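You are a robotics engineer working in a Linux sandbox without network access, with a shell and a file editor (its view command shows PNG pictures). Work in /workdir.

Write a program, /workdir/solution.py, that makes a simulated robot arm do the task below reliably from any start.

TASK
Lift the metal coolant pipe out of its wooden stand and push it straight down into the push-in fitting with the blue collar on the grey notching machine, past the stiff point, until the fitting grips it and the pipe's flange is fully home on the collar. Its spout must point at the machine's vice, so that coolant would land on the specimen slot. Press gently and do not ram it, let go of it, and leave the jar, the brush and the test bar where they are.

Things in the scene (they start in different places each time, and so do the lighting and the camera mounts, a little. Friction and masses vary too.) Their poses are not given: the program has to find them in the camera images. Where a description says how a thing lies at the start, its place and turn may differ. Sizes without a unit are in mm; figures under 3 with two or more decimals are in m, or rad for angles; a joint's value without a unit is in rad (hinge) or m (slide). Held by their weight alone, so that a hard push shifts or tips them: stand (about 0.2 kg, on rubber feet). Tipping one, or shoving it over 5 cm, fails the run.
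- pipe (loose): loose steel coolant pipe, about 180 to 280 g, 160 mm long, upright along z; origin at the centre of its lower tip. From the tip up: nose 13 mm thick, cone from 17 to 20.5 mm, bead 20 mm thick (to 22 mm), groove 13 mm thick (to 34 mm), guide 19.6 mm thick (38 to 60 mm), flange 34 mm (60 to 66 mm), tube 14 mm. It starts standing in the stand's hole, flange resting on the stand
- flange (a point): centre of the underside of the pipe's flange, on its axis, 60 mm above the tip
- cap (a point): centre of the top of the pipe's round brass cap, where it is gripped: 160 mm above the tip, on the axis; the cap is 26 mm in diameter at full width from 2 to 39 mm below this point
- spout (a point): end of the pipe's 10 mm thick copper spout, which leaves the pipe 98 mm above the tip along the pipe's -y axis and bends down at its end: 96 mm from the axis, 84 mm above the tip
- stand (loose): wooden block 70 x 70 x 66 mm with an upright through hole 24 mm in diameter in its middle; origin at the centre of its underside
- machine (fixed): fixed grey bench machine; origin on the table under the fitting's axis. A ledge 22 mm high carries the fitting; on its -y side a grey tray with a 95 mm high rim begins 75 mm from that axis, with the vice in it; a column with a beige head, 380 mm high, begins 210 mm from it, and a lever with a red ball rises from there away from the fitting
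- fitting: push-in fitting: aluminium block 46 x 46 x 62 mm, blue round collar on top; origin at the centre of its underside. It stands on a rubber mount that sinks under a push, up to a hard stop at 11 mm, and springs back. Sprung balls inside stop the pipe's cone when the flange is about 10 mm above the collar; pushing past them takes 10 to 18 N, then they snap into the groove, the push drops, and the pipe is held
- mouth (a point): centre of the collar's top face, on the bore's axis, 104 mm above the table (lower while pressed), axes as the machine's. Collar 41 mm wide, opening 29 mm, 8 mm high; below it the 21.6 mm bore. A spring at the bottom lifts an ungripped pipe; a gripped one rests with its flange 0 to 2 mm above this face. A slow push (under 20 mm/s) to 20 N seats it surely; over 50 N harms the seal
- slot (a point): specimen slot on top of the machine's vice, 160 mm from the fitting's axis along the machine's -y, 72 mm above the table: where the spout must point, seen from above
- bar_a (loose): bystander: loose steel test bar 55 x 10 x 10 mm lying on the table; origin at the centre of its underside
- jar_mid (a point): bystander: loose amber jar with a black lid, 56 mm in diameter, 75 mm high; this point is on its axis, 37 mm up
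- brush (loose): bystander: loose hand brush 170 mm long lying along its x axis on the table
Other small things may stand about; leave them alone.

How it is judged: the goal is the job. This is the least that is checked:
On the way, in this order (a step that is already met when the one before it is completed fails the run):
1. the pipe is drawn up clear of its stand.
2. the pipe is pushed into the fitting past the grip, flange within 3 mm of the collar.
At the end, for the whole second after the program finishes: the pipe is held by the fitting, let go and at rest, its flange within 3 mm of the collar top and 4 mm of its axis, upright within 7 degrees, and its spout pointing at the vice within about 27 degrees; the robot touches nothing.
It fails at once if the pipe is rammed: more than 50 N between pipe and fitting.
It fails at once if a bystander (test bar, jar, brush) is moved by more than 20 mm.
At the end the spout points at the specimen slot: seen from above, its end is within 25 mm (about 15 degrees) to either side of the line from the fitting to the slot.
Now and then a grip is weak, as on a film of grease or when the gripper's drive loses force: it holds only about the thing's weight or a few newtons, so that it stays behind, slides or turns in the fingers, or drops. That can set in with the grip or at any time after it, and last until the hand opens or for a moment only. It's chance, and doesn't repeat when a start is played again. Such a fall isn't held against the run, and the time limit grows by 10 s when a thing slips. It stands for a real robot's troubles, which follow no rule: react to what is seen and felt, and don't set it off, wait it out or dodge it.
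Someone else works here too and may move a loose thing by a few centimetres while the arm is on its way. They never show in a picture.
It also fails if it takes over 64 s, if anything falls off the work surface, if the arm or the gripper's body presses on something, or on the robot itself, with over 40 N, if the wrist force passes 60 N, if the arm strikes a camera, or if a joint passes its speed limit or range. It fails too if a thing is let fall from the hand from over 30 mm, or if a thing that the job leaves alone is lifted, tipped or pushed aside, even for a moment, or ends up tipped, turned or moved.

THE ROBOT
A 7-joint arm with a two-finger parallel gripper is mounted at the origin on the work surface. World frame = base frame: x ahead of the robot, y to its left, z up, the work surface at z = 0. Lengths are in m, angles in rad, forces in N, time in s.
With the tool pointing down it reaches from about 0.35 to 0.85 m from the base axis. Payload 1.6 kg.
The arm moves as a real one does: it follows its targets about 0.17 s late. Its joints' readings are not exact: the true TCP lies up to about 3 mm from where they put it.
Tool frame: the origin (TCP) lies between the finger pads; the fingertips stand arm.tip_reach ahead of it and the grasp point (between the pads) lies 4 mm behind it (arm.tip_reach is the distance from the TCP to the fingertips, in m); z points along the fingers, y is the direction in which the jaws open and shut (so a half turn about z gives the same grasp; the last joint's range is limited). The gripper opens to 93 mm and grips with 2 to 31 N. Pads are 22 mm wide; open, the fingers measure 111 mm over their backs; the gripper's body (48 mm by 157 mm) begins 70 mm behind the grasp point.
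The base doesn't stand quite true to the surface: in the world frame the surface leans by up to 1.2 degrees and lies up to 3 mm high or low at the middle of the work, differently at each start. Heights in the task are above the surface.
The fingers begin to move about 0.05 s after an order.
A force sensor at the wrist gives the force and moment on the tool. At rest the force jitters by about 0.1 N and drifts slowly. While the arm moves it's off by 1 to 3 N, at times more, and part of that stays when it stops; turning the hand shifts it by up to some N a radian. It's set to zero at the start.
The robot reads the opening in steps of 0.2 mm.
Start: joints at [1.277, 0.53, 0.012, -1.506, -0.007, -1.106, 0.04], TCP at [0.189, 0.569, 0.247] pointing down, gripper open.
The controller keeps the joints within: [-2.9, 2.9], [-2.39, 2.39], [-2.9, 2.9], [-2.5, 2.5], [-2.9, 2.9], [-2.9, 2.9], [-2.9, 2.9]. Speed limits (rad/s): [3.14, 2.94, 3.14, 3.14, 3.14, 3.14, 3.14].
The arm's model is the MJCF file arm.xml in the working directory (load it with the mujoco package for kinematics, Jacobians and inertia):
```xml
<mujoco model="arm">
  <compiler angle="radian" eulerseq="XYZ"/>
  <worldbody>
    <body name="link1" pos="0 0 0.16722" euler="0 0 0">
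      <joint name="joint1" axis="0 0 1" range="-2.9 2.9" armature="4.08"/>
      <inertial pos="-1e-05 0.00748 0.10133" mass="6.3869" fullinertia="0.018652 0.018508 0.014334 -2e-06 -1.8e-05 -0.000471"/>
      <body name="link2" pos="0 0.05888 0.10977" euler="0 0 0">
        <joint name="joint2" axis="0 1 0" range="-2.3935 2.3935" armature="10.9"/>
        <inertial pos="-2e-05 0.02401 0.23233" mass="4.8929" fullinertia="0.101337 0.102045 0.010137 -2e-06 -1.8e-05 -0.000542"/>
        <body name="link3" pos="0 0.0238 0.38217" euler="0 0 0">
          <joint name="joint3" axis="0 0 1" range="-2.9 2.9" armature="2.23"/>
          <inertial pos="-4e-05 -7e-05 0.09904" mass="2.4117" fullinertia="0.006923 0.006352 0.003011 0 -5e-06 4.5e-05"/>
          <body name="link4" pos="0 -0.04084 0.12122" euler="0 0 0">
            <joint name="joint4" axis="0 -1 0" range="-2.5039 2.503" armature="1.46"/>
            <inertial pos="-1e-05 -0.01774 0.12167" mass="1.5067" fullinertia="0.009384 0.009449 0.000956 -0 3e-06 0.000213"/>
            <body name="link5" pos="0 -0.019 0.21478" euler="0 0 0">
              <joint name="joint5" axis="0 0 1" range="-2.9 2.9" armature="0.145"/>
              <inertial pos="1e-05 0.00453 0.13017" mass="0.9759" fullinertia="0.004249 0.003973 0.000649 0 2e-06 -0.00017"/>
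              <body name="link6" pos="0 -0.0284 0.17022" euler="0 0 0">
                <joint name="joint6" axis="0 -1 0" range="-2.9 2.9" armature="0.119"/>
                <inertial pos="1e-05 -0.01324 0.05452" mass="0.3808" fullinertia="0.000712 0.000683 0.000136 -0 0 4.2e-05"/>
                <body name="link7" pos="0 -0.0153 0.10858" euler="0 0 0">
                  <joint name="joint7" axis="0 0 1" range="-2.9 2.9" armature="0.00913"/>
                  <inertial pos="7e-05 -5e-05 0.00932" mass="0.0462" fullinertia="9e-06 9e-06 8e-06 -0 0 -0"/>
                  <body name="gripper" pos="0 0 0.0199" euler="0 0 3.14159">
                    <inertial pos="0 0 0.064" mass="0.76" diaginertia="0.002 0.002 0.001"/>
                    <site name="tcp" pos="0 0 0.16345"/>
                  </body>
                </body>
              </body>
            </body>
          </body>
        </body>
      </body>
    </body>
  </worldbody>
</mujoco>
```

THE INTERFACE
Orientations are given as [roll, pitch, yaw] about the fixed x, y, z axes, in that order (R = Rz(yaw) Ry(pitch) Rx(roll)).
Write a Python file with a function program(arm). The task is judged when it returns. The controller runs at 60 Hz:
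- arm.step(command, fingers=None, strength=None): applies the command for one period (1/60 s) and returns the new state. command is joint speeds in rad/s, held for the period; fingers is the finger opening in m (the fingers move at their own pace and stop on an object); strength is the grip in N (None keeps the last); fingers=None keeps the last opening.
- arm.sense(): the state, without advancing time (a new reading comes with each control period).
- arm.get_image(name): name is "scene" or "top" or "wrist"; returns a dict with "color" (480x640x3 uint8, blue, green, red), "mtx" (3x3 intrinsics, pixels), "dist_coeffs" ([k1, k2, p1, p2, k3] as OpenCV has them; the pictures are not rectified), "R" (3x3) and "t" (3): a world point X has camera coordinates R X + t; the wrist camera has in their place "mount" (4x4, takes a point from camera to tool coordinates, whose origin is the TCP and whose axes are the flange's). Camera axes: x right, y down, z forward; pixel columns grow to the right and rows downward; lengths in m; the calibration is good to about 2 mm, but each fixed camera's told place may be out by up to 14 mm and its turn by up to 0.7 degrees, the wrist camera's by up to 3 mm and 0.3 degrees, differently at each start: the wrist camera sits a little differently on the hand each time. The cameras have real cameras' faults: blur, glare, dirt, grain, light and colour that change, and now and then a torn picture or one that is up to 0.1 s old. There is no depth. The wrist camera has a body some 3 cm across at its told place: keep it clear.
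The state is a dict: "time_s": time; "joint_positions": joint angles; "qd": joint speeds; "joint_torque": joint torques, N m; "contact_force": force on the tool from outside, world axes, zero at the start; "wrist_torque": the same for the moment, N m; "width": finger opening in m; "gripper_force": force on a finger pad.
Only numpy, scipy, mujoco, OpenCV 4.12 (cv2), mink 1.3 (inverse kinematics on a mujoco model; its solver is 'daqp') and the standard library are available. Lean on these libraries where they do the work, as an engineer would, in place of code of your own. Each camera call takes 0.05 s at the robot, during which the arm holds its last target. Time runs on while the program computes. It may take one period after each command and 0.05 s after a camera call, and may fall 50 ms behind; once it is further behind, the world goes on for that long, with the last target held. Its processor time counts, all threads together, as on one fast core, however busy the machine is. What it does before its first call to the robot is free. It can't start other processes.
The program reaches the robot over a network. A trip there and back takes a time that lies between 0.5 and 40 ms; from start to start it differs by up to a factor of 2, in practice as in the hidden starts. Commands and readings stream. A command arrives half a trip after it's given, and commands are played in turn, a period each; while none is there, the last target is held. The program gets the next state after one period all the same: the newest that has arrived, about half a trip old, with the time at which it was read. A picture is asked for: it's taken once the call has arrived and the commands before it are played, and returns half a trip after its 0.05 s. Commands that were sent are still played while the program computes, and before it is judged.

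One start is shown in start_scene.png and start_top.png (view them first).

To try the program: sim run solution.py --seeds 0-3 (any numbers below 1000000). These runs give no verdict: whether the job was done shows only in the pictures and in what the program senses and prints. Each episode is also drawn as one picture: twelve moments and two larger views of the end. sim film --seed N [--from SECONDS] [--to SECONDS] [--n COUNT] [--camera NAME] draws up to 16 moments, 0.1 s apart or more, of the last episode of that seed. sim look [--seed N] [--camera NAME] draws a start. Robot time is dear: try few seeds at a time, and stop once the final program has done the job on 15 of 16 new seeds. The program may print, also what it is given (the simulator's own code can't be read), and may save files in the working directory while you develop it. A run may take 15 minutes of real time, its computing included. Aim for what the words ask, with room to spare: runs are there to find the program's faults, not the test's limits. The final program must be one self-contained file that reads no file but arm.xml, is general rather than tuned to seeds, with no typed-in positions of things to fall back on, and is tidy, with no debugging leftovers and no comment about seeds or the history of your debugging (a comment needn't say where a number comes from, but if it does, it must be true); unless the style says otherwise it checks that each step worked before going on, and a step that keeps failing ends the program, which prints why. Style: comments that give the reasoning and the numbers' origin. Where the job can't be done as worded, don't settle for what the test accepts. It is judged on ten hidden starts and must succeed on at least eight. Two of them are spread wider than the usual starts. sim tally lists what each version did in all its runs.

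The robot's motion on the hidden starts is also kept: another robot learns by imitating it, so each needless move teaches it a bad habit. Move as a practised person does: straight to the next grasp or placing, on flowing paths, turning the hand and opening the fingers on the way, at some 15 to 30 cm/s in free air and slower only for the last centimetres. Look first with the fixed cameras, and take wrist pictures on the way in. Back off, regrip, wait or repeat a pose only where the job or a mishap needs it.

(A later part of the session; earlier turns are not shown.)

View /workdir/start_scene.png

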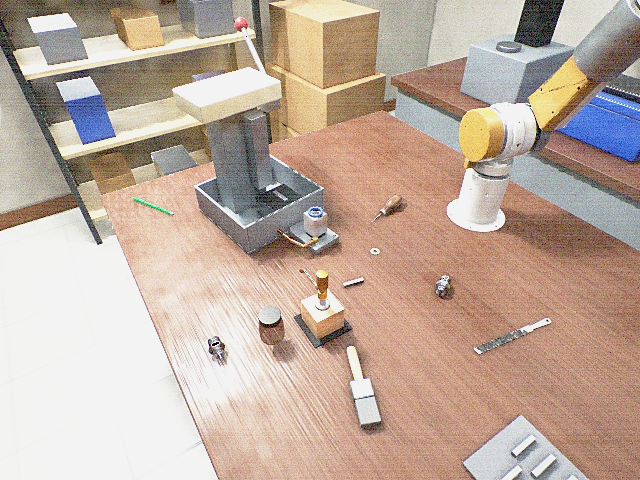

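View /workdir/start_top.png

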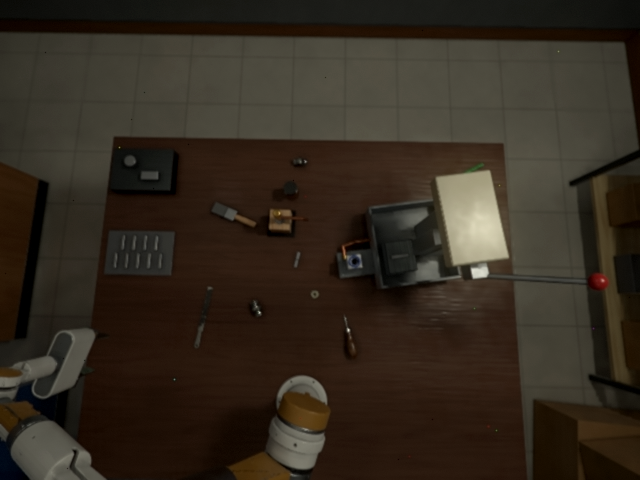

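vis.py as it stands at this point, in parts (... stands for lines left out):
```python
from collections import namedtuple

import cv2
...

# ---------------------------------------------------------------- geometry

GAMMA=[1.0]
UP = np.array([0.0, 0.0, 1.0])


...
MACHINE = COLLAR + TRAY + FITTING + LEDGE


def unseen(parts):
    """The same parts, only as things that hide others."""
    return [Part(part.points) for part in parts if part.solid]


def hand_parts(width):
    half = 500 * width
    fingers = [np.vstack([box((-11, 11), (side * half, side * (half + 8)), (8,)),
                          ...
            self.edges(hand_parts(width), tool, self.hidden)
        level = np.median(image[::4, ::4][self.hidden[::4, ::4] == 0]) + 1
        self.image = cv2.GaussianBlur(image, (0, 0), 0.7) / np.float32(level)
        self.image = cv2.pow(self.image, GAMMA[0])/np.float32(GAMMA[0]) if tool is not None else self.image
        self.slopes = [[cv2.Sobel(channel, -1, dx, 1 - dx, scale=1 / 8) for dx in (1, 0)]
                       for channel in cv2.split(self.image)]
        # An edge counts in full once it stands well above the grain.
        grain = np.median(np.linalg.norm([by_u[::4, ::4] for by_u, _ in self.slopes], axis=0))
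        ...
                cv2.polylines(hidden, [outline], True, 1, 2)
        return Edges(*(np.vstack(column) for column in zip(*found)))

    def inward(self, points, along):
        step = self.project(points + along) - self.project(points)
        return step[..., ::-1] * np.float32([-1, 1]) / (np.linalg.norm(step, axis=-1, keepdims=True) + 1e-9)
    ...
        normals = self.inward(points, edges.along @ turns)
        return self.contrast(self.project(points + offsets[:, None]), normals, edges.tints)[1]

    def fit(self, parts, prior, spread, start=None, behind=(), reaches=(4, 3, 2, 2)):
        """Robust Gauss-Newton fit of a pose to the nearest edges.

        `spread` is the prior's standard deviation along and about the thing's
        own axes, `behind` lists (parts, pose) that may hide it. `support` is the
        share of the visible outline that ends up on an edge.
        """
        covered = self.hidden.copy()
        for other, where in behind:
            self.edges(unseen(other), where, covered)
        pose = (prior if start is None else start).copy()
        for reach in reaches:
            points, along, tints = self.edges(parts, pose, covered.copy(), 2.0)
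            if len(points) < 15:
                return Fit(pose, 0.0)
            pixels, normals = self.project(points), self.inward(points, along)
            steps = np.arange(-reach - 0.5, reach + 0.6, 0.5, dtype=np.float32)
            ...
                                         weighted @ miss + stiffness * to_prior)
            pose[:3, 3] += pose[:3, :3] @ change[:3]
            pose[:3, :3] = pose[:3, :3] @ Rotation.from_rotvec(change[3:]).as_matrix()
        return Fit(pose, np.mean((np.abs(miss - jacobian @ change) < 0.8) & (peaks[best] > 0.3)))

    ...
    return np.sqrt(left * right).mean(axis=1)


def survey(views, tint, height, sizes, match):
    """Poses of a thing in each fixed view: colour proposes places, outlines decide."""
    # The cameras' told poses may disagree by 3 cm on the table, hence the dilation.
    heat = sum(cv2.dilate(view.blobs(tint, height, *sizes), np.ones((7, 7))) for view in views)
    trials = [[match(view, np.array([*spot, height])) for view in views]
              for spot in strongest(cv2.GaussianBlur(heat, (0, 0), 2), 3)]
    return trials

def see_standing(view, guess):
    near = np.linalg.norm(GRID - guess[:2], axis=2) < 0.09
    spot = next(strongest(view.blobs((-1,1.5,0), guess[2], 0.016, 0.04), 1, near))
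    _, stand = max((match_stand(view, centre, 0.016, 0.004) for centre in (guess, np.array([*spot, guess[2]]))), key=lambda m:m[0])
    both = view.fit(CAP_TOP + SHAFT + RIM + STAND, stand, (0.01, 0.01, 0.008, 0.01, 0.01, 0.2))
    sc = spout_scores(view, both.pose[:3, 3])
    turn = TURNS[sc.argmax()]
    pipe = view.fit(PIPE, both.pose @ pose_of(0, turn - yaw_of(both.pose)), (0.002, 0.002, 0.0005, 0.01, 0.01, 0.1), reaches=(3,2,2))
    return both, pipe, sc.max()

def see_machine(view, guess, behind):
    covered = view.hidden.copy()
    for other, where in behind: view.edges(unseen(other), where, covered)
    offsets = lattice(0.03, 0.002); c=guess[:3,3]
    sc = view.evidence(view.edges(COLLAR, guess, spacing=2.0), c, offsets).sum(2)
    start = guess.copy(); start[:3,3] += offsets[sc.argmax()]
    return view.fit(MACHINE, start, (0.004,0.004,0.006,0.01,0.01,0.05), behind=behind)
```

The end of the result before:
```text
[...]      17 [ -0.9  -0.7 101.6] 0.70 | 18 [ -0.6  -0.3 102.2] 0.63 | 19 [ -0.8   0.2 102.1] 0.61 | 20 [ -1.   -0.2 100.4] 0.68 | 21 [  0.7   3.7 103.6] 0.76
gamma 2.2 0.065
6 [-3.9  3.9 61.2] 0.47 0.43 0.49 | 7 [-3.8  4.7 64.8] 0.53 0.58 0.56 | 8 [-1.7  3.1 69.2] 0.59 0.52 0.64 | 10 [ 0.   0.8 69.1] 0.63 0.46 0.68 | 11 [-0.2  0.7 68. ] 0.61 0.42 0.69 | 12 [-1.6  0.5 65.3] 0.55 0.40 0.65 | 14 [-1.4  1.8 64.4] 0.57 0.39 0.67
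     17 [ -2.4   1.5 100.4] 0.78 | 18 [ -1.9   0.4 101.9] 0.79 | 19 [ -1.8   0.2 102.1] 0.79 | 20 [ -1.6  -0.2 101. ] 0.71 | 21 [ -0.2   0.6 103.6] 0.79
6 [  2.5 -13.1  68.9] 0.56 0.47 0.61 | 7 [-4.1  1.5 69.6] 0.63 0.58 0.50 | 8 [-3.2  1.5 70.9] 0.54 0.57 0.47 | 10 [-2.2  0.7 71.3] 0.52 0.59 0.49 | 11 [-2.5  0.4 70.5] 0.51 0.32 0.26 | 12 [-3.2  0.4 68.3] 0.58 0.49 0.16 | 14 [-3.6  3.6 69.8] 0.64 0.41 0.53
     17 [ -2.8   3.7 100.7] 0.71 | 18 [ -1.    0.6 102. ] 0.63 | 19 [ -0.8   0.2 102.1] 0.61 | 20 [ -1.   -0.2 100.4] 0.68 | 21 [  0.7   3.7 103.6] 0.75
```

```bash
cd /workdir; python - <<'E'
s=open('vis.py').read()
s=s.replace("GAMMA=[1.0]\n","").replace("        self.image = cv2.pow(self.image, GAMMA[0])/np.float32(GAMMA[0]) if tool is not None else self.image\n","""        light = self.image
        if tool is not None:
            # Blur mixes light, not pixel values: undo the gamma, or bright things look too near.
            light = 0.5 * self.image ** 2
""").replace("for channel in cv2.split(self.image)]","for channel in cv2.split(light)]")
s=s[:s.index("def survey(")]
s=s.replace("def fit(self, parts, prior, spread, start=None, behind=(), reaches=(4, 3, 2, 2)):","def fit(self, parts, prior, spread, start=None, behind=(), pivot=0.0, reaches=(4, 3, 2, 2)):")
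s=s.replace("""        own axes, `behind` lists (parts, pose) that may hide it. `support` is the
        share of the visible outline that ends up on an edge.""","""        own axes, at height `pivot` on it; `behind` lists (parts, pose) that may hide
        it. `support` is the share of the visible outline that ends up on an edge.""")
s=s.replace("""        pose = (prior if start is None else start).copy()
""","""        raised, lowered = pose_of(pivot * UP), pose_of(-pivot * UP)
        pose, prior = (prior if start is None else start) @ raised, prior @ raised
""").replace("self.edges(parts, pose, covered.copy(), 2.0)","self.edges(parts, pose @ lowered, covered.copy(), 2.0)").replace("return Fit(pose, ","return Fit(pose @ lowered, ")
s=s.replace("""        covered = self.hidden.copy()
        for other, where in behind:
            self.edges(unseen(other), where, covered)
""","        covered = self.cover(behind)\n").replace("    def inward(",'''    def cover(self, things):
        """Mask of what the hand and a list of (parts, pose) hide."""
        hidden = self.hidden.copy()
        for parts, pose in things:
            self.edges([Part(part.points) for part in parts if part.solid], pose, hidden)
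        return hidden

    def inward(''')
a=s.index("def unseen");b=s.index("def hand_parts"); s=s[:a]+s[b:]
s+='''def survey(views, tint, height, sizes, match):
    """Poses of a thing in each fixed view: colour proposes places, outlines decide."""
    # The cameras' told poses may disagree by 3 cm on the table, hence the dilation.
    heat = sum(cv2.dilate(view.blobs(tint, height, *sizes), np.ones((7, 7))) for view in views)
    trials = [[match(view, np.array([*spot, height])) for view in views]
              for spot in strongest(cv2.GaussianBlur(heat, (0, 0), 2), 3)]
    return max(trials, key=lambda trial: sum(score for score, _ in trial))


YELLOWNESS, BLUENESS = (-1.0, 1.5, 0.0), (1.0, -0.5, -0.5)
SEEN = 0.3  # least support of a fit that is believed
LEAN = 0.01  # rad, typical lean of the table


def see_stand(view, guess):
    """The stand with the pipe in it, up to 9 cm from `guess`: it may have been moved."""
    parts, spread = CAP_TOP + SHAFT + RIM + STAND, (0.01, 0.01, 0.008, LEAN, LEAN, 0.2)
    centre = guess[:3, 3]
    near = np.linalg.norm(GRID - centre[:2], axis=2) < 0.09
    spot = np.append(next(strongest(view.blobs(YELLOWNESS, centre[2], 0.016, 0.04), 1, near)), centre[2])
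    centres = [centre] if np.linalg.norm(spot - centre) < 0.012 else [centre, spot]
    _, start = max((match_stand(view, c, 0.016, 0.004) for c in centres), key=lambda match: match[0])
    return view.fit(parts, start, spread)


def see_machine(view, guess, radius, behind=()):
    centre, offsets = guess[:3, 3], lattice(radius, 0.003)
    edges = view.edges(MACHINE, guess, view.cover(behind), 4.0)
    shift = offsets[view.evidence(edges, centre, offsets).sum(2).argmax()]
    start = pose_of(centre + shift, yaw_of(guess))
    return view.fit(MACHINE, start, (0.005, 0.005, 0.006, LEAN, LEAN, 0.05), behind=behind)


def see_pipe(view, guess, spread, slides, pivot=0.0):
    """The roughly upright pipe, which may have slid along its axis or turned about it."""
    offsets = np.outer(slides, guess[:3, 2])
    edges = view.edges(CAP_TOP + SHAFT + RIM, guess, spacing=2.0)
    start = guess.copy()
    start[:3, 3] += offsets[view.evidence(edges, guess[:3, 3], offsets).sum(2).argmax()]
    scores = spout_scores(view, start[:3, 3])
    turns = wrap(TURNS - yaw_of(guess))
    # The spout is faint in some light: keep the known turn unless another is clearly better.
    if scores.max() > 0.15 + 1.5 * scores[np.abs(turns) < 0.08].max():
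        start = start @ pose_of(0, turns[scores.argmax()])
    prior = start.copy()
    prior[:3, 3] = guess[:3, 3]
    return view.fit(PIPE, prior, spread, start, pivot=pivot, reaches=(3, 2, 2))


class Estimate:
    """The pose of a resting thing from a series of pictures, some stale or torn."""

    def __init__(self, pose):
        self.pose, self.sightings, self.sure = pose, [], False

    def add(self, pose):
        agreeing = [old for old in self.sightings[-2:] if np.linalg.norm((old - pose)[:2, 3]) < 0.004
                    and abs(wrap(yaw_of(old) - yaw_of(pose))) < 0.12]
        self.sure = bool(agreeing)
        if agreeing or not self.sightings:
            group = agreeing + [pose]
            turn = np.median([wrap(yaw_of(old) - yaw_of(pose)) for old in group])
            self.pose = pose_of(np.median([old[:3, 3] for old in group], axis=0), yaw_of(pose) + turn)
        self.sightings.append(pose)
'''
open('vis.py','w').write(s)
E
cat > ctl.py <<'E'


# ------------------------------------------------------------------ motion

PERIOD = 1 / 60
CRUISE, CLIMB = 0.27, 0.17  # m/s, level and vertical
POINT_DOWN = np.diag([1.0, -1.0, -1.0, 1.0])
STRENGTH = 31.0  # N, the most there is: the push may take 18 N through friction alone


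def aim_of(tool):
    """A tool pose as x, y, z and roll, pitch, yaw away from pointing straight down."""
    return np.r_[tool[:3, 3], Rotation.from_matrix((tool @ POINT_DOWN)[:3, :3]).as_euler("xyz")]


def tool_of(aim):
    tool = pose_of(aim[:3])
    tool[:3, :3] = Rotation.from_euler("xyz", aim[3:]).as_matrix()
    return tool @ POINT_DOWN


class Robot:
    """The arm, steered one period at a time towards a goal that may change on the way."""

    def __init__(self, arm):
        self.arm = arm
        model = mujoco.MjModel.from_xml_path("arm.xml")
        self.commanded, self.measured = mink.Configuration(model), mink.Configuration(model)
        self.reach = mink.FrameTask("tcp", "site", position_cost=1.0, orientation_cost=0.5)
        # The spare joint stays near zero, which keeps the elbow up.
        self.posture = mink.PostureTask(model, cost=[0, 0, 0.02, 0, 0, 0, 0], gain=0.05)
        self.posture.set_target(np.zeros(7))
        self.limits = [mink.ConfigurationLimit(model, min_distance_from_limits=0.05),
                       mink.VelocityLimit(model, {f"joint{k}": 2.5 for k in range(1, 8)})]
        self.history = deque(maxlen=15)
        self.read(arm.sense())
        self.commanded.update(self.history[-1]["joint_positions"])
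        self.aim = aim_of(self.tool)  # the arm follows this about 0.17 s late
        self.speed = np.zeros(6)
        self.goal, self.climb = self.aim.copy(), CLIMB
        self.fingers = None
        self.owed = 0.0

    def tool_at(self, joints):
        self.measured.update(joints)
        return self.measured.get_transform_frame_to_world("tcp", "site").as_matrix()

    def read(self, state):
        self.history.append(state)
        self.time, self.width = state["time_s"], state["width"]
        self.tool = self.tool_at(state["joint_positions"])

    def force(self, readings=2):
        return np.mean([state["contact_force"] for state in list(self.history)[-readings:]], axis=0)

    def step(self, goal=None, climb=None):
        """One period towards the goal: level motion, height and turn each ramp up and brake."""
        if goal is not None:
            self.goal, self.climb = np.array(goal), climb or CLIMB
        extra = min(self.owed, 0.75 * PERIOD)
        self.owed -= extra
        span = PERIOD + extra
        error = self.goal - self.aim
        # The turn is spread over the way that is left.
        spin = np.clip(np.linalg.norm(error[3:]) / (np.linalg.norm(error[:2]) / CRUISE + 0.1), 0.4, 1.3)
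        for axes, top, brake in ((slice(0, 2), CRUISE, 0.6), (slice(2, 3), self.climb, 0.5), (slice(3, 6), spin, 3.0)):
            left = np.linalg.norm(error[axes])
            ease = brake / 12  # the braking ends in a 1/12 s exponential, without a jerk
            wanted = min(top, np.sqrt(2 * brake * left + ease ** 2) - ease) * error[axes] / (left + 1e-9)
            change = wanted - self.speed[axes]
            self.speed[axes] += change * min(1, 1.3 * brake * span / (np.linalg.norm(change) + 1e-9))
        self.aim = self.aim + self.speed * span
        self.reach.set_target(mink.SE3.from_matrix(tool_of(self.aim)))
        joint_speeds = mink.solve_ik(self.commanded, [self.reach, self.posture], PERIOD, "daqp",
                                     damping=1e-5, limits=self.limits)
        self.commanded.integrate_inplace(joint_speeds, PERIOD)
        self.read(self.arm.step(joint_speeds, fingers=self.fingers, strength=STRENGTH))

    def miss(self, goal):
        return np.linalg.norm(self.tool[:3, 3] - goal[:3])

    def move(self, goal, climb=None, within=0.003):
        end = self.time + 5
        while self.miss(goal) > within or np.abs(self.aim - goal)[3:].max() > 0.01:
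            if self.time > end:
                raise Failure("the arm does not get to where it is sent")
            self.step(goal, climb)

    def wait(self, seconds):
        for _ in range(round(seconds / PERIOD)):
            self.step()

    def look(self):
        """A wrist picture, on the move if need be."""
        # The target stands still for the picture's 0.05 s. Making up half of that
        # just before and half just after keeps the arm's speed even.
        if np.linalg.norm(self.speed[:3]) > 0.03:
            self.owed = 0.025
            self.wait(2 * PERIOD)
            self.owed = 0.025
        shot = self.arm.get_image("wrist")
        self.read(self.arm.sense())
        # Fits agree best across speeds if the picture is dated 45 ms before its return.
        times = [state["time_s"] for state in self.history]
        joints = [np.interp(self.time - 0.045, times, joint)
                  for joint in np.transpose([state["joint_positions"] for state in self.history])]
        self.looked = self.time
        return View(shot, self.tool_at(joints), self.width)


# --------------------------------------------------------------------- job

class Failure(Exception):
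    """The job cannot go on."""


class Mishap(Exception):
    """A step went wrong, and the pipe has to be taken again."""


GRIP = 0.075      # TCP above the flange: the fingertips reach 33 mm down the 39 mm cap
OPENING = 0.064   # 19 mm to spare on each side of the cap
PICTURE_GAP = 0.25  # s between wrist pictures


class Job:
    def __init__(self, arm):
        self.robot = Robot(arm)
        self.robot.looked = 0.0
        self.in_fitting = False
        self.survey()

    def survey(self):
        views = [View(self.robot.arm.get_image(name)) for name in ("scene", "top")]
        stands = survey(views, YELLOWNESS, STAND_TOP, (0.016, 0.04),
                        lambda view, spot: match_stand(view, spot, 0.032, 0.004))
        machines = survey(views, BLUENESS, MOUTH, (0.009, 0.025),
                          lambda view, spot: match_machine(view, spot, 0.03, 0.002))
        middle = lambda matches: np.mean([pose[:3, 3] for _, pose in matches], axis=0)
        spout = sum(spout_scores(view, pose[:3, 3]) for view, (_, pose) in zip(views, stands))
        self.pipe = Estimate(pose_of(middle(stands), TURNS[spout.argmax()]))
        self.machine = Estimate(pose_of(middle(machines), yaw_of(max(machines, key=lambda m: m[0])[1])))

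    def picture_due(self):
        return self.robot.time > self.robot.looked + PICTURE_GAP

    def sight_machine(self, view, behind=()):
        fit = see_machine(view, self.machine.pose, 0.009 if self.machine.sure else 0.03, behind)
        if fit.support > SEEN:
            self.machine.add(fit.pose)

    def sight_resting_pipe(self, view):
        """Update the pose of the pipe where it stands; tell whether it was seen."""
        turn = yaw_of(self.pipe.pose)
        if self.in_fitting:
            self.sight_machine(view, [(PIPE, self.pipe.pose)])
            guess = pose_of(self.machine.pose[:3, 3] + 0.005 * UP, turn)
            fit = see_pipe(view, guess, (0.001, 0.001, 0.006, LEAN, LEAN, 0.1), np.arange(-0.006, 0.011, 0.002))
        else:
            stand = see_stand(view, self.pipe.pose)
            if stand.support < SEEN:
                return False
            # The pipe has 2 mm of play in the hole.
            fit = see_pipe(view, pose_of(stand.pose[:3, 3], turn), (0.002, 0.002, 0.0003, LEAN, LEAN, 0.1), [0.0])
        if fit.support > SEEN_PIPE:
            self.pipe.add(fit.pose)
        return fit.support > SEEN_PIPE

    def sight_held_pipe(self, view):
        """Update the pipe's pose in the hand, and how far it has slid down (+) or up (-)."""
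        # The pads fix where the cap is across the hand; it can slide, turn and swing.
        fit = see_pipe(view, view.tool @ self.held, (0.0002, 0.0005, 0.01, 0.005, 0.03, 0.1),
                       np.arange(-0.024, 0.025, 0.002), pivot=GRIP)
        if fit.support > SEEN_PIPE:
            self.held = np.linalg.inv(view.tool) @ fit.pose
        return self.held[2, 3] - self.gripped_at

    def tip(self, aim=None):
        tool = self.robot.tool if aim is None else tool_of(aim)
        return place(tool @ self.held, -FLANGE * UP)

    def aim_for(self, tip, yaw):
        """The hand's pose that holds the pipe upright with its tip and turn as given."""
        aim = aim_of(pose_of(0, yaw) @ np.linalg.inv(self.held))
        if np.linalg.norm(aim[3:5]) < 0.045:  # no more than the table's lean and the fit's error
            aim[3:5] = 0
        aim[:3] += tip - self.tip(aim)
        return aim

    def check_hold(self):
        if self.robot.width < 0.02:
            raise Mishap("the pipe slipped out of the fingers")

    def grasp(self):
        """Come down on the cap, with the jaws' axis along the spout so that the pipe hangs straight."""
        robot, end = self.robot, self.robot.time + 7
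        robot.fingers = OPENING
        while True:
            flange = self.pipe.pose[:3, 3]
            grip = np.r_[flange + GRIP * UP, 0, 0, np.clip(yaw_of(self.pipe.pose), -2, 2)]
            if self.pipe.sure and robot.miss(grip) < 0.0025:
                break
            if robot.time > end:
                raise Mishap("the pipe is not to be seen where it should stand")
            off = np.linalg.norm((grip - robot.aim)[:2]) + 0.04 * abs(grip[5] - robot.aim[5])
            # A funnel: the fingertips pass the cap's top, 33 mm up, only when centred on it.
            goal = grip.copy()
            goal[2] += max(np.interp(off, (0.004, 0.012, 0.08), (0, 0.045, 0.09)), 0 if self.pipe.sure else 0.05)
            if off > 0.02 and robot.aim[2] < grip[2] + 0.04:
                goal[:2] = robot.aim[:2]
            robot.step(goal, 0.13)
            if self.picture_due() and np.linalg.norm(robot.tool[:2, 3] - flange[:2]) < 0.14:
                self.sight_resting_pipe(robot.look())
        robot.fingers = 0.0
        end = robot.time + 0.6
        while robot.time < end and robot.history[-1]["gripper_force"] < 0.8 * STRENGTH:
            robot.step(grip)
        if not 0.023 < robot.width < 0.029:
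            raise Mishap("the fingers did not close on the cap")
        # The pipe's height is still known: a fit now is the reference for any later slide.
        view = robot.look()
        fit = see_pipe(view, self.pipe.pose, (0.002, 0.002, 0.0002, 0.005, 0.02, 0.1), [0.0])
        self.held = np.linalg.inv(view.tool) @ (fit.pose if fit.support > SEEN_PIPE else self.pipe.pose)
        self.gripped_at = self.held[2, 3]

    def lift(self):
        """Draw the pipe straight up until its tip is clear of the stand."""
        robot, rest = self.robot, self.robot.aim.copy()
        goal = rest.copy()
        goal[2] += self.machine.pose[2, 3] + 0.025 - self.tip(rest)[2]
        while self.tip(robot.aim)[2] < self.pipe.pose[2, 3] + 0.018:
            robot.step(goal)
            self.check_hold()
            if self.picture_due():
                slide = self.sight_held_pipe(robot.look())
                if slide > 0.005:
                    rest[2] += slide
                    robot.move(rest, 0.1)
                    raise Mishap("the pipe slides in the fingers")

    def carry(self):
        """Bring the tip to the fitting's mouth, with the spout towards the vice."""
        robot, end = self.robot, self.robot.time + 6
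        while True:
            mouth = self.machine.pose[:3, 3]
            goal = self.aim_for(mouth, yaw_of(self.machine.pose))
            off = np.linalg.norm((goal - robot.aim)[:2]) + 0.04 * np.linalg.norm((goal - robot.aim)[3:])
            if self.machine.sure and off < 0.002 and self.tip()[2] < mouth[2] + 0.014:
                return
            if robot.time > end:
                raise Failure("the fitting is not to be seen with the wrist camera")
            goal[2] += np.interp(off, (0.002, 0.004, 0.03), (-0.01, 0.012, 0.025)) if self.machine.sure else 0.025
            robot.step(goal, 0.05 if goal[2] < robot.aim[2] else CLIMB)
            self.check_hold()
            if self.picture_due():
                view = robot.look()
                self.sight_held_pipe(view)
                if np.linalg.norm(self.tip() - mouth) < 0.15:
                    self.sight_machine(view, [(PIPE + PLUG, view.tool @ self.held)])

    def push(self):
        """Push the pipe home by feel; tell whether it went in or was blocked at the mouth."""
        robot = self.robot
        mouth, goal = self.machine.pose[:3, 3], robot.goal.copy()
        rest, end = robot.force(12), robot.time + 8
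        while True:
            force = robot.force() - rest
            depth = mouth[2] - self.tip()[2]
            self.in_fitting = self.in_fitting or depth > 0.03
            if force[2] > 14 and depth < 0.048:
                self.in_fitting = False
                return False
            if force[2] > 21:
                break
            if depth > 0.084 or robot.time > end:
                raise Mishap("the push does not build up")
            # Give way sideways, so that the bore centres the pipe.
            side = np.linalg.norm(force[:2])
            goal[:2] += 0.0008 * PERIOD * force[:2] * max(0, 1 - 1.2 / (side + 1e-9))
            goal[2] = robot.aim[2] - 0.02
            free = 0.045 if mouth[2] - self.tip(robot.aim)[2] < 0.043 and force[2] < 4 else 0.017
            robot.step(goal, np.clip(0.001 * (26 - force[2]), 0.005, free) if force[2] > 4 else free)
            self.check_hold()
            if self.picture_due() and depth > 0.045 and abs(self.sight_held_pipe(robot.look()) ) > 0.007:
                raise Mishap("the fingers slide on the cap")
        goal[2] = robot.aim[2]
        robot.step(goal)
        self.sight_held_pipe(robot.look())
        robot.wait(0.1)
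        depth = mouth[2] - self.tip()[2]
        print(f"pushed with {robot.force()[2] - rest[2]:.0f} N to {1000 * depth:.0f} mm")
        if depth < 0.064:
            raise Mishap("the pipe did not pass the balls")
        return True

    def let_go(self):
        """Ease the push, open, and rise clear of the cap."""
        robot = self.robot
        goal = robot.aim.copy()
        if self.in_fitting:
            self.pipe = Estimate(pose_of(self.machine.pose[:3, 3], yaw_of(robot.tool @ self.held)))
            sunk = self.machine.pose[2, 3] - (robot.tool @ self.held)[2, 3]
            goal[2] = robot.tool[2, 3] + np.clip(robot.force()[2] / 1200, 0, 0.01)
            robot.move(goal, 0.06)
        else:
            self.pipe = Estimate(self.pipe.pose)
        robot.fingers = OPENING
        end = robot.time + 0.6
        while robot.width < 0.036 and robot.time < end:
            robot.step(goal)
        goal[2] = self.pipe.pose[2, 3] + GRIP + 0.06
        robot.move(goal, within=0.012)

    def check_result(self):
        for _ in range(6):
            self.sight_resting_pipe(self.robot.look())
            if self.pipe.sure:
                break
            self.robot.wait(0.05)
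        else:
            raise Mishap("the pipe is not to be seen in the fitting")
        turn = wrap(yaw_of(self.pipe.pose) - yaw_of(self.machine.pose))
        print(f"spout {np.degrees(turn):.1f} degrees off, flange {1000*(self.pipe.pose-self.machine.pose)[:3,3].round(4)}")
        if abs(turn) > 0.15:
            raise Mishap("the spout does not point at the vice")

    def attempt(self):
        try:
            self.grasp()
            if not self.in_fitting:
                self.lift()
                self.carry()
            else:
                goal = self.robot.aim.copy()
                goal[5] += wrap(yaw_of(self.machine.pose) - yaw_of(self.robot.tool @ self.held))
                self.robot.move(goal)
            while not self.push():
                print("blocked")
                self.robot.move(self.robot.aim + [0, 0, self.machine.pose[2, 3] + 0.02 - self.tip(self.robot.aim)[2], 0, 0, 0])
                self.machine = Estimate(self.machine.pose)
                self.carry()
        finally:
            self.let_go()
        self.check_result()


SEEN_PIPE = 0.2


def program(arm):
    try:
        job = Job(arm)
        for _ in range(4):
            try:
                job.attempt()
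                print("Done: the pipe is seated and its spout points at the vice.")
                return
            except Mishap as mishap:
                print(f"{job.robot.time:.1f} s: {mishap}")
        raise Failure("too many mishaps")
    except Failure as failure:
        print(f"Stopped: {failure}")
E
sed -i 's/from collections import namedtuple/from collections import deque, namedtuple/' vis.py
cat > wrap.py <<'E'


# ---- development recorder
import pickle, os, time, traceback
_program=program
REC=dict(states=[],shots=[],fits=[],marks=[],views=[])
_fit=View.fit; _init=View.__init__
def _i(self,shot,tool=None,width=None):
    _init(self,shot,tool,width); self.idx=len(REC['views']); REC['views'].append(dict(shot=shot,tool=tool,width=width,t=REC['states'][-1]['time_s'] if REC['states'] else 0))
def _f(self,parts,prior,*a,**k):
    r=_fit(self,parts,prior,*a,**k)
    kind='machine' if parts is MACHINE else 'pipe' if parts is PIPE else 'stand' if parts[-1] is MAT[0] else 'lying'
    REC['fits'].append(dict(view=self.idx,kind=kind,pose=r.pose,support=r.support,prior=prior)); return r
View.__init__=_i; View.fit=_f
JOB=[None]; PHASE=['']
def _mark(name):
    f=getattr(Job,name)
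    def g(self,*a,**k):
        JOB[0]=self; PHASE[0]=name; PHASE[1:]=[self.robot.time]
        REC['marks'].append((name,self.robot.time)); return f(self,*a,**k)
    setattr(Job,name,g)
for _n in ('survey','grasp','lift','carry','push','let_go','check_result','find_pipe','pick_up','stand_up'):
    if hasattr(Job,_n): _mark(_n)
def fault(cmd,kw,t): return kw
class Spy:
    def __init__(s,arm): s.a=arm; s.tip_reach=arm.tip_reach
    def sense(s): st=s.a.sense(); REC['states'].append(dict(st)); return st
    def get_image(s,n): return s.a.get_image(n)
    def step(s,c,**k):
        k=fault(c,k,REC['states'][-1]['time_s'])
        st=s.a.step(c,**k); REC['states'].append(dict(st,cmd=np.array(c),aim=JOB[0].robot.aim.copy())); return st
def program(arm):
    try: _program(Spy(arm))
    except Exception: traceback.print_exc(); print(traceback.format_exc())
    print(' '.join(f'{n}@{t:.1f}' for n,t in REC['marks']))
    REC['end']={n:arm.get_image(n) for n in('scene','top','wrist')}
    key='%05d'%(int(abs(REC['views'][0]['shot']['t'][0])*1e7)%100000); print('rec',key)
    pickle.dump(REC,open(f'r/{key}.pk','wb'))
E
mkdir -p r; cat > mk.sh <<'E'
cat vis.py ctl.py > solution.py; cat solution.py wrap.py > dev.py
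E
sh mk.sh; sim run dev.py --seeds 0-3
```

```text
seed 0: stopped at 4.95 s: the force at the wrist passed 60 N (4.95 s, 0.11 s of it while the program computed)
  peaks (forces smoothed over 0.04 s; joint_speed as a share of its limit): {'wrist_N': 61.12, 'joint_speed': 0.18}
seed 1: ran (12.95 s, 0.1 s of it while the program computed)
  peaks (forces smoothed over 0.04 s; joint_speed as a share of its limit): {'wrist_N': 26.48, 'joint_speed': 0.35}
  printed:
    pushed with 28 N to 79 mm
    spout -0.3 degrees off, flange [-0.5 -0.7 -3.5]
    Done: the pipe is seated and its spout points at the vice.
    survey@0.0 grasp@0.0 lift@3.1 carry@3.7 push@6.2 let_go@10.1 check_result@11.3
    rec 42673
seed 2: ran (12.6 s, 0.07 s of it while the program computed)
  peaks (forces smoothed over 0.04 s; joint_speed as a share of its limit): {'wrist_N': 26.76, 'joint_speed': 0.37}
  printed:
    pushed with 27 N to 71 mm
    spout -3.2 degrees off, flange [-0.9 -1.2 -4.7]
    Done: the pipe is seated and its spout points at the vice.
    survey@0.0 grasp@0.0 lift@3.1 carry@3.7 push@6.0 let_go@9.7 check_result@11.0
    rec 28582
seed 3: ran (12.7 s, 0.05 s of it while the program computed)
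  peaks (forces smoothed over 0.04 s; joint_speed as a share of its limit): {'wrist_N': 25.58, 'joint_speed': 0.34}
  printed:
    pushed with 26 N to 73 mm
    spout -2.2 degrees off, flange [-1.1  0.2 -2.7]
    Done: the pipe is seated and its spout points at the vice.
    survey@0.0 grasp@0.0 lift@3.9 carry@4.5 push@6.0 let_go@9.8 check_result@11.1
    rec 90921
seed 0 drawn, picture: /workdir/pics/film_25_0.png
seed 1 drawn, picture: /workdir/pics/film_25_1.png
seed 2 drawn, picture: /workdir/pics/film_25_2.png
seed 3 drawn, picture: /workdir/pics/film_25_3.png
4 run
```

View /workdir/pics/film_25_0.png

```bash
cd /workdir; ls r; cat > an.py <<'E'
import sys,pickle
from solution import *
np.set_printoptions(precision=1,suppress=True,linewidth=220)
M=mujoco.MjModel.from_xml_path('arm.xml'); Dt=mujoco.MjData(M)
def fk(q):
    Dt.qpos[:]=q; mujoco.mj_kinematics(M,Dt); T=np.eye(4); T[:3,:3]=Dt.site_xmat[0].reshape(3,3); T[:3,3]=Dt.site_xpos[0]; return T
def eul(p): return np.degrees(Rotation.from_matrix(p[:3,:3]).as_euler('xyz'))
def load(k): return pickle.load(open(f'r/{k}.pk','rb'))
def fits(R):
    for f in R['fits']:
        v=R['views'][f['view']]; s=f"{f['view']:2d} {v['t']:5.2f} {f['kind']:8s}{f['pose'][:3,3]*1000} {eul(f['pose'])} {f['support']:.2f}"
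        if v['tool'] is not None:
            s+=f"  tcp {v['tool'][:3,3]*1000}"
            if f['kind']=='pipe' and v['width']<0.03:
                h=np.linalg.inv(v['tool'])@f['pose']; s+=f" held {h[:3,3]*1000} {eul(POINT_DOWN@h)}"
        print(s)
def states(R,a,b,n=3):
    for s in R['states'][::n]:
        if a<=s['time_s']<=b: print(f"{s['time_s']:.2f}",fk(s['joint_positions'])[:3,3]*1000,s.get('aim',np.zeros(3))[:3]*1000,s['contact_force'],s['wrist_torque']*10,round(s['width']*1000,1),round(s['gripper_force'],1))
def sheet(R,ids,out='z1.png',cols=4):
    A=[]
    for i in ids:
        r=R['views'][i]; v=View(r['shot'],r['tool'],r['width']); z=1.5 if r['tool'] is not None else 0.75
        im=cv2.resize(np.clip(v.image*85,0,255).astype(np.uint8),(480,360),interpolation=cv2.INTER_CUBIC)
        for f in R['fits']:
            if f['view']==i:
                for u in v.project(v.edges(dict(machine=MACHINE,pipe=PIPE,stand=STAND,lying=PIPE+PLUG)[f['kind']],f['pose'],spacing=2.5).points): im[int((u[1]+.5)*z),int((u[0]+.5)*z)]=(0,255,0) if f['kind']=='pipe' else (255,255,0)
        cv2.putText(im,f"{i} {r['t']:.2f} mean {r['shot']['color'].mean():.0f}",(5,15),0,0.5,(255,255,255)); A.append(im)
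    while len(A)%cols: A.append(A[0]*0)
    cv2.imwrite(out,np.vstack([np.hstack(A[i:i+cols]) for i in range(0,len(A),cols)]))
def plot(keys,out='z2.png'):
    rows=[]
    for k in keys:
        R=load(k); S=R['states']; t=np.array([s['time_s'] for s in S]); t,i=np.unique(t,return_index=True); S=[S[j] for j in i]
        P=np.array([fk(s['joint_positions'])[:3,3] for s in S]); F=np.array([s['contact_force'] for s in S])
        v=np.linalg.norm(np.gradient(P,t,axis=0),axis=1); im=np.full((260,1500,3),255,np.uint8); sc=1500/max(14,t[-1])
        for y in range(0,260,70): im[229-y if y<229 else 0]=220
        for n,tt in R['marks']: cv2.line(im,(int(tt*sc),0),(int(tt*sc),260),(200,200,200)); cv2.putText(im,n,(int(tt*sc),12),0,0.4,(0,0,0))
        for y,c in((v*700,(0,0,0)),(P[:,2]*700,(0,160,0)),(F[:,2]*7,(0,0,255)),(F[:,0]*7,(255,0,0)),(F[:,1]*7,(255,150,255))):
            cv2.polylines(im,[np.c_[t*sc,229-y].astype(np.int32)],False,c)
        cv2.putText(im,k,(0,30),0,0.5,(0,0,0)); rows.append(im)
    cv2.imwrite(out,np.vstack(rows))
if __name__=='__main__': exec(sys.argv[1])
E
python an.py "fits(load('42673'));fits(load('28582'));plot(['42673','28582','90921'])"
```

View /workdir/z2.png

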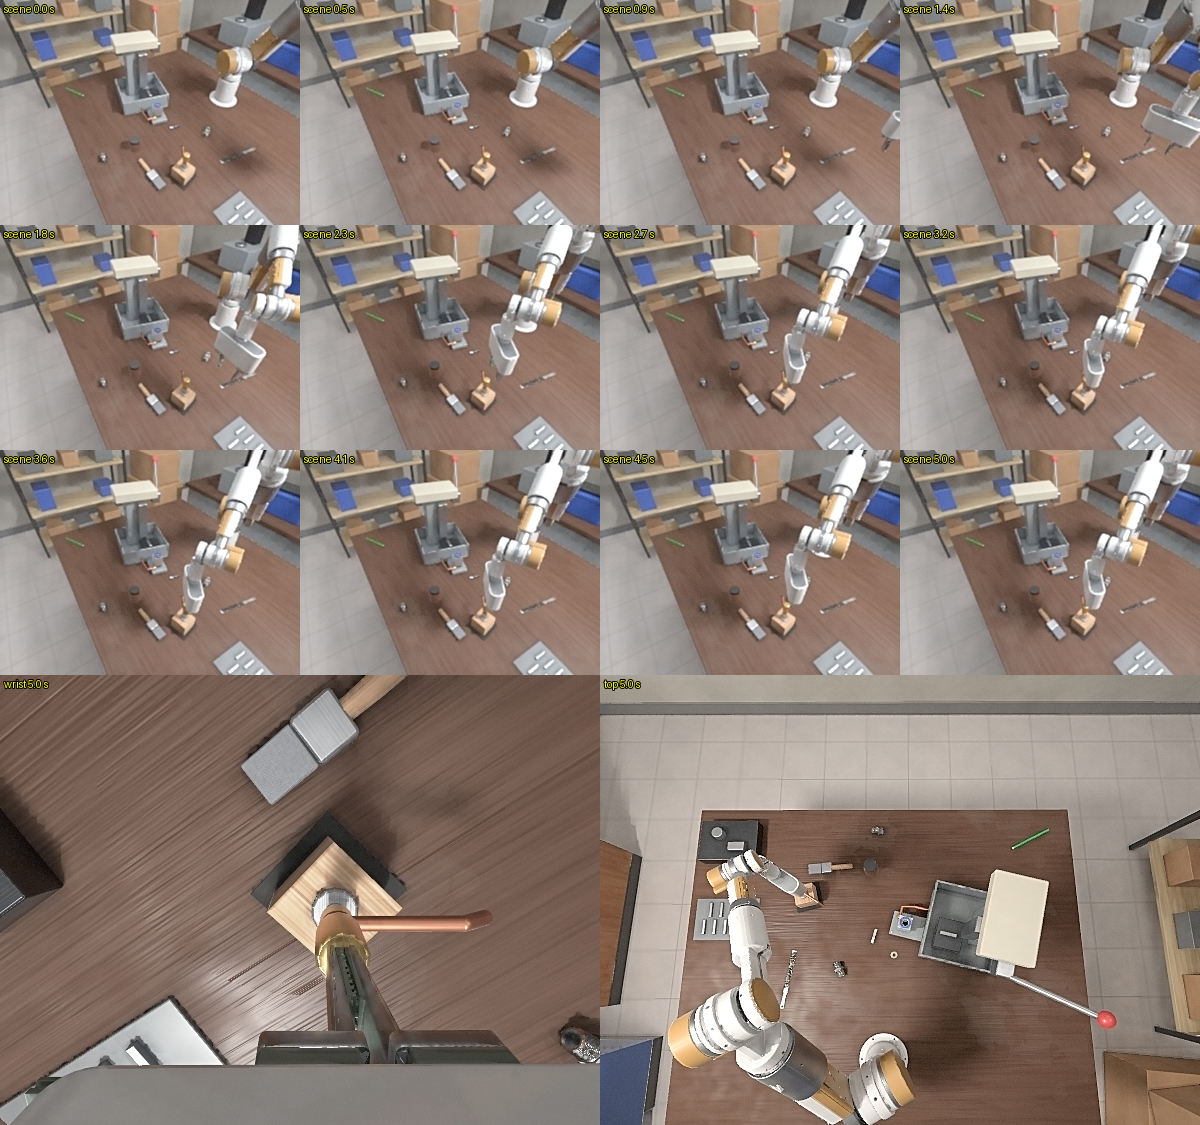

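```text
28582.pk
42673.pk
90921.pk
 2  1.35 stand   [404.  300.7  59. ] [ 0.7  1.2 84.2] 0.51  tcp [325.8 410.5 231.3]
 2  1.35 pipe    [403.  301.4  59. ] [  0.4   0.3 -11.9] 0.33  tcp [325.8 410.5 231.3]
 3  1.70 stand   [403.9 306.   62.1] [-0.9  1.6 -5.6] 0.51  tcp [378.8 341.3 222.2]
 3  1.70 pipe    [405.6 306.7  62.1] [  0.7   0.2 -15. ] 0.35  tcp [378.8 341.3 222.2]
 4  2.06 stand   [403.8 308.3  62.8] [ 1.2 -0.3 85. ] 0.45  tcp [400.2 305.8 192.2]
 4  2.06 pipe    [404.4 308.5  62.8] [  0.3   0.6 -14.3] 0.36  tcp [400.2 305.8 192.2]
 5  2.41 stand   [403.5 308.5  62.2] [ 1.2 -0.3 85.2] 0.44  tcp [405.6 306.6 172.4]
 5  2.41 pipe    [404.9 309.2  62.2] [  0.6   0.2 -14.8] 0.35  tcp [405.6 306.6 172.4]
 6  2.73 stand   [403.7 308.4  63.9] [ 0.8  0.  85.2] 0.51  tcp [405.  308.1 143.1]
 6  2.73 pipe    [404.8 308.6  63.9] [  0.1   0.2 -17.2] 0.41  tcp [405.  308.1 143.1]
 7  3.08 pipe    [405.  307.2  62.8] [ -0.3  -0.8 -14.7] 0.39  tcp [405.4 308.8 139. ] held [-0.   1.8 76.2] [-0.3 -0.7  0. ]
 8  3.42 pipe    [401.6 305.8  69.8] [ -0.7   0.3 -13.9] 0.42  tcp [403.5 307.7 145.4] held [-1.1  2.  75.7] [-0.5  0.2  0.8]
 9  3.77 pipe    [402.1 308.  123. ] [ -0.3   1.  -14.3] 0.41  tcp [404.7 308.6 201. ] held [-2.4  1.3 78. ] [-0.4  1.   0.5]
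10  4.12 pipe    [409.2 283.6 173. ] [ -0.1  -0.5 -10.4] 0.39  tcp [409.7 283.7 251.6] held [-0.6  0.4 78.6] [-0.3 -0.3 -0.6]
11  4.47 pipe    [424.6 197.1 190.6] [-0.1 -0.9 -1.8] 0.42  tcp [424.5 196.4 268.1] held [-0.2 -0.6 77.5] [-0.2 -0.7  0.1]
12  4.83 pipe    [439.8 101.6 191. ] [-0.1 -1.   6.9] 0.40  tcp [439.8 100.6 268.2] held [-0.  -0.9 77.2] [-0.1 -0.8  0.6]
12  4.83 machine [454.6 -26.2 103.3] [ 0.5  1.1 12. ] 0.78  tcp [439.8 100.6 268.2]
13  5.18 pipe    [449.6  18.7 190.2] [-0.2 -0.8 12.1] 0.41  tcp [449.8  17.8 267.2] held [-0.2 -0.9 77. ] [-0.2 -0.7  0.9]
13  5.18 machine [453.9 -36.7 103.4] [ 0.1  0.8 12.7] 0.76  tcp [449.8  17.8 267.2]
14  5.50 pipe    [453.  -18.5 189.1] [-0.3 -0.5 12.3] 0.47  tcp [453.7 -19.1 266.2] held [-0.6 -0.8 77.1] [-0.3 -0.3  1.1]
14  5.50 machine [452.8 -22.  104.4] [-0.9  0.5 13. ] 0.75  tcp [453.7 -19.1 266.2]
15  5.82 pipe    [454.4 -25.1 188.9] [-0.3 -0.5 12.1] 0.46  tcp [454.9 -25.9 266. ] held [-0.5 -0.9 77.1] [-0.3 -0.4  1. ]
15  5.82 machine [453.1 -21.8 104.9] [-1.   0.8 13.1] 0.75  tcp [454.9 -25.9 266. ]
16  6.17 pipe    [454.  -23.9 183.4] [-0.4 -0.5 12.7] 0.47  tcp [454.6 -24.6 260.6] held [-0.6 -0.9 77.2] [-0.3 -0.3  1. ]
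16  6.17 machine [452.6 -21.5 104.3] [-1.   1.  13.2] 0.76  tcp [454.6 -24.6 260.6]
17  7.65 pipe    [454.3 -21.4 117.8] [-0.5 -1.4 12.1] 0.54  tcp [453.6 -22.3 196. ] held [ 0.8 -0.7 78.2] [-0.4 -1.4  0. ]
18  7.97 pipe    [454.3 -21.9 113.4] [-0.7 -1.3 12.2] 0.55  tcp [453.6 -22.3 191.5] held [ 0.6 -0.3 78.1] [-0.6 -1.2  0.1]
19  8.28 pipe    [454.4 -22.  108.6] [-0.8 -1.3 12.3] 0.54  tcp [453.7 -22.3 186.8] held [ 0.6 -0.2 78.2] [-0.7 -1.2  0.2]
20  8.60 pipe    [454.6 -22.  104.7] [-0.8 -1.1 12.5] 0.51  tcp [454.1 -22.3 182.7] held [ 0.3 -0.2 78. ] [-0.8 -1.   0.4]
21  8.93 pipe    [455.5 -22.2  99.9] [-0.9 -1.6 12. ] 0.52  tcp [454.4 -22.3 178.3] held [ 0.9  0.1 78.5] [-0.9 -1.4 -0.1]
22  9.24 pipe    [456.2 -22.3  96.1] [-1.  -1.8 11.9] 0.49  tcp [454.8 -22.3 174.6] held [ 1.1  0.2 78.5] [-0.9 -1.6 -0.2]
23  9.56 pipe    [457.5 -21.6  89.2] [-0.9 -3.3 10. ] 0.37  tcp [454.  -22.3 169.9] held [ 3.3 -0.  80.7] [-0.9 -3.2 -2.1]
24  9.88 pipe    [457.1 -21.4  85.7] [-1.  -2.8 10.4] 0.43  tcp [454.4 -22.3 166.1] held [ 2.6 -0.4 80.4] [-0.9 -2.7 -1.7]
25  9.96 pipe    [457.2 -21.2  85.4] [-1.  -2.5 10.7] 0.42  tcp [455.  -22.4 165.7] held [ 2.  -0.8 80.3] [-0.9 -2.2 -1.4]
26 11.39 machine [453.2 -22.  103.8] [-0.5  0.9 12.8] 0.69  tcp [454.  -22.3 231.1]
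26 11.39 pipe    [452.  -22.3 104.2] [-0.1  0.  13. ] 0.32  tcp [454.  -22.3 231.1]
27 11.49 machine [453.2 -21.8 105.4] [-0.7  1.  12.8] 0.72  tcp [453.7 -22.2 235.4]
27 11.49 pipe    [453.3 -22.7  97.3] [ 0.2  0.4 12.1] 0.44  tcp [453.7 -22.2 235.4]
 2  1.41 stand   [447.  315.9  68.5] [-0.4  0.2 62.5] 0.54  tcp [361.5 414.1 231.3]
 2  1.41 pipe    [447.2 317.   68.4] [  0.2  -0.1 -61.1] 0.41  tcp [361.5 414.1 231.3]
 3  1.76 stand   [448.1 320.5  72.9] [-0.5  0.  63.5] 0.78  tcp [421.4 352.  231.6]
 3  1.76 pipe    [448.4 320.   72.9] [  0.3  -0.5 -62.5] 0.46  tcp [421.4 352.  231.6]
 4  2.12 stand   [448.4 322.   69.8] [ 0.4 -0.9 64.5] 0.50  tcp [445.1 321.8 207.1]
 4  2.12 pipe    [449.1 320.2  69.7] [ -0.2   0.2 -64.4] 0.44  tcp [445.1 321.8 207.1]
 5  2.47 stand   [448.4 323.   69.3] [-0.  -0.8 64.8] 0.52  tcp [448.8 319.2 169.7]
 5  2.47 pipe    [448.4 321.1  69.2] [  0.1  -0.3 -64. ] 0.36  tcp [448.8 319.2 169.7]
 6  2.78 stand   [448.7 323.2  69.7] [ 0.  -0.8 65. ] 0.55  tcp [448.6 320.1 148.1]
 6  2.78 pipe    [448.1 322.6  69.7] [  0.2   0.4 -63.5] 0.42  tcp [448.6 320.1 148.1]
 7  3.08 pipe    [448.5 320.7  69.7] [ -0.1  -0.5 -64.5] 0.34  tcp [449.  320.9 145.6] held [-0.   0.7 75.9] [-0.2 -0.5 -0.6]
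 8  3.43 pipe    [446.3 318.   74.4] [ -0.6  -1.7 -65.4] 0.34  tcp [447.2 320.3 151.9] held [ 1.6  1.4 77.5] [-0.3 -1.7 -1.4]
 9  3.78 pipe    [449.7 316.  128.6] [  0.   -4.4 -67.7] 0.33  tcp [448.5 321.3 208.2] held [ 5.4  1.4 79.6] [-0.  -4.4 -3.8]
10  4.13 pipe    [460.1 292.9 176.7] [  0.2  -3.5 -61.3] 0.36  tcp [458.7 296.9 256.1] held [ 4.7  1.2 79.4] [ 0.  -3.9 -3.5]
11  4.48 pipe    [493.2 213.3 212.4] [ -0.1  -2.2 -41.9] 0.28  tcp [492.7 214.8 269.8] held [ 2.5  0.9 57.3] [-0.4 -3.2  5.5]
12  4.84 pipe    [527.9 124.8 206.6] [  0.   -0.7 -31.8] 0.27  tcp [528.3 124.8 263.2] held [ 1.4  0.5 56.6] [-0.3 -2.4  6. ]
13  5.19 pipe    [559.4  40.7 174.8] [  0.1   0.9 -26.1] 0.43  tcp [561.7  39.3 249.1] held [-0.8  0.2 74.3] [-0.2 -0.6  3.9]
13  5.19 machine [603.  -93.5 103.5] [  1.2  -0.1 -11.7] 0.73  tcp [561.7  39.3 249.1]
14  5.54 pipe    [585.6 -43.1 180. ] [  0.1   2.3 -17.2] 0.52  tcp [589.9 -44.7 255.2] held [-3.9  0.2 75.3] [-0.1  1.7  4.8]
14  5.54 machine [601.1 -92.1 103.7] [  0.2   0.  -11.8] 0.61  tcp [589.9 -44.7 255.2]
15  5.89 pipe    [599.7 -85.2 182.9] [  0.1   2.3 -12.6] 0.52  tcp [604.1 -86.4 258.2] held [-4.7  0.2 75.2] [0.  2.3 4.5]
15  5.89 machine [600.8 -91.  103.8] [ -0.2   0.3 -11.4] 0.68  tcp [604.1 -86.4 258.2]
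16  7.44 pipe    [602.2 -92.3 118.4] [  0.1   3.1 -12.2] 0.61  tcp [607.7 -93.8 193.2] held [-5.7  0.1 74.7] [0.1 3.1 4. ]
17  7.76 pipe    [601.8 -92.1 114.5] [  0.3   3.6 -12.3] 0.61  tcp [607.9 -93.9 189.3] held [-6.4 -0.  74.7] [0.3 3.7 4. ]
18  8.07 pipe    [601.1 -91.7 110. ] [  0.4   4.  -12.2] 0.63  tcp [607.7 -93.8 184.7] held [-7.  -0.1 74.6] [0.4 4.1 4.1]
19  8.39 pipe    [601.3 -91.4 106.3] [  0.5   4.1 -12.3] 0.63  tcp [607.9 -93.6 180.8] held [-7.2 -0.3 74.5] [0.5 4.2 4. ]
20  8.72 pipe    [601.4 -91.3 102.8] [  0.6   4.2 -12.3] 0.64  tcp [608.1 -93.6 177.3] held [-7.5 -0.3 74.4] [0.6 4.5 4. ]
21  9.03 pipe    [600.4 -91.1  98.1] [  0.7   3.8 -12. ] 0.61  tcp [606.6 -93.3 172.5] held [-6.8 -0.4 74.5] [0.7 3.9 4.2]
22  9.35 pipe    [600.4 -91.   94.4] [  0.7   3.8 -12.1] 0.63  tcp [606.7 -93.2 169. ] held [-6.9 -0.4 74.6] [0.8 4.  4.2]
23  9.62 pipe    [600.5 -91.   92.8] [  0.8   4.  -12.2] 0.62  tcp [607.  -93.3 167.5] held [-7.3 -0.5 74.6] [0.8 4.3 4. ]
24 11.05 machine [600.5 -91.  102.1] [  0.2   0.5 -11.7] 0.69  tcp [605.4 -92.4 229.3]
24 11.05 pipe    [599.8 -92.1  97.4] [  1.1   0.1 -14.9] 0.56  tcp [605.4 -92.4 229.3]
25 11.15 machine [600.6 -90.9 102.1] [  0.2   0.5 -11.7] 0.70  tcp [605.  -92.4 233.9]
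25 11.15 pipe    [599.5 -92.3  97.3] [  1.1   0.1 -14.8] 0.59  tcp [605.  -92.4 233.9]
```

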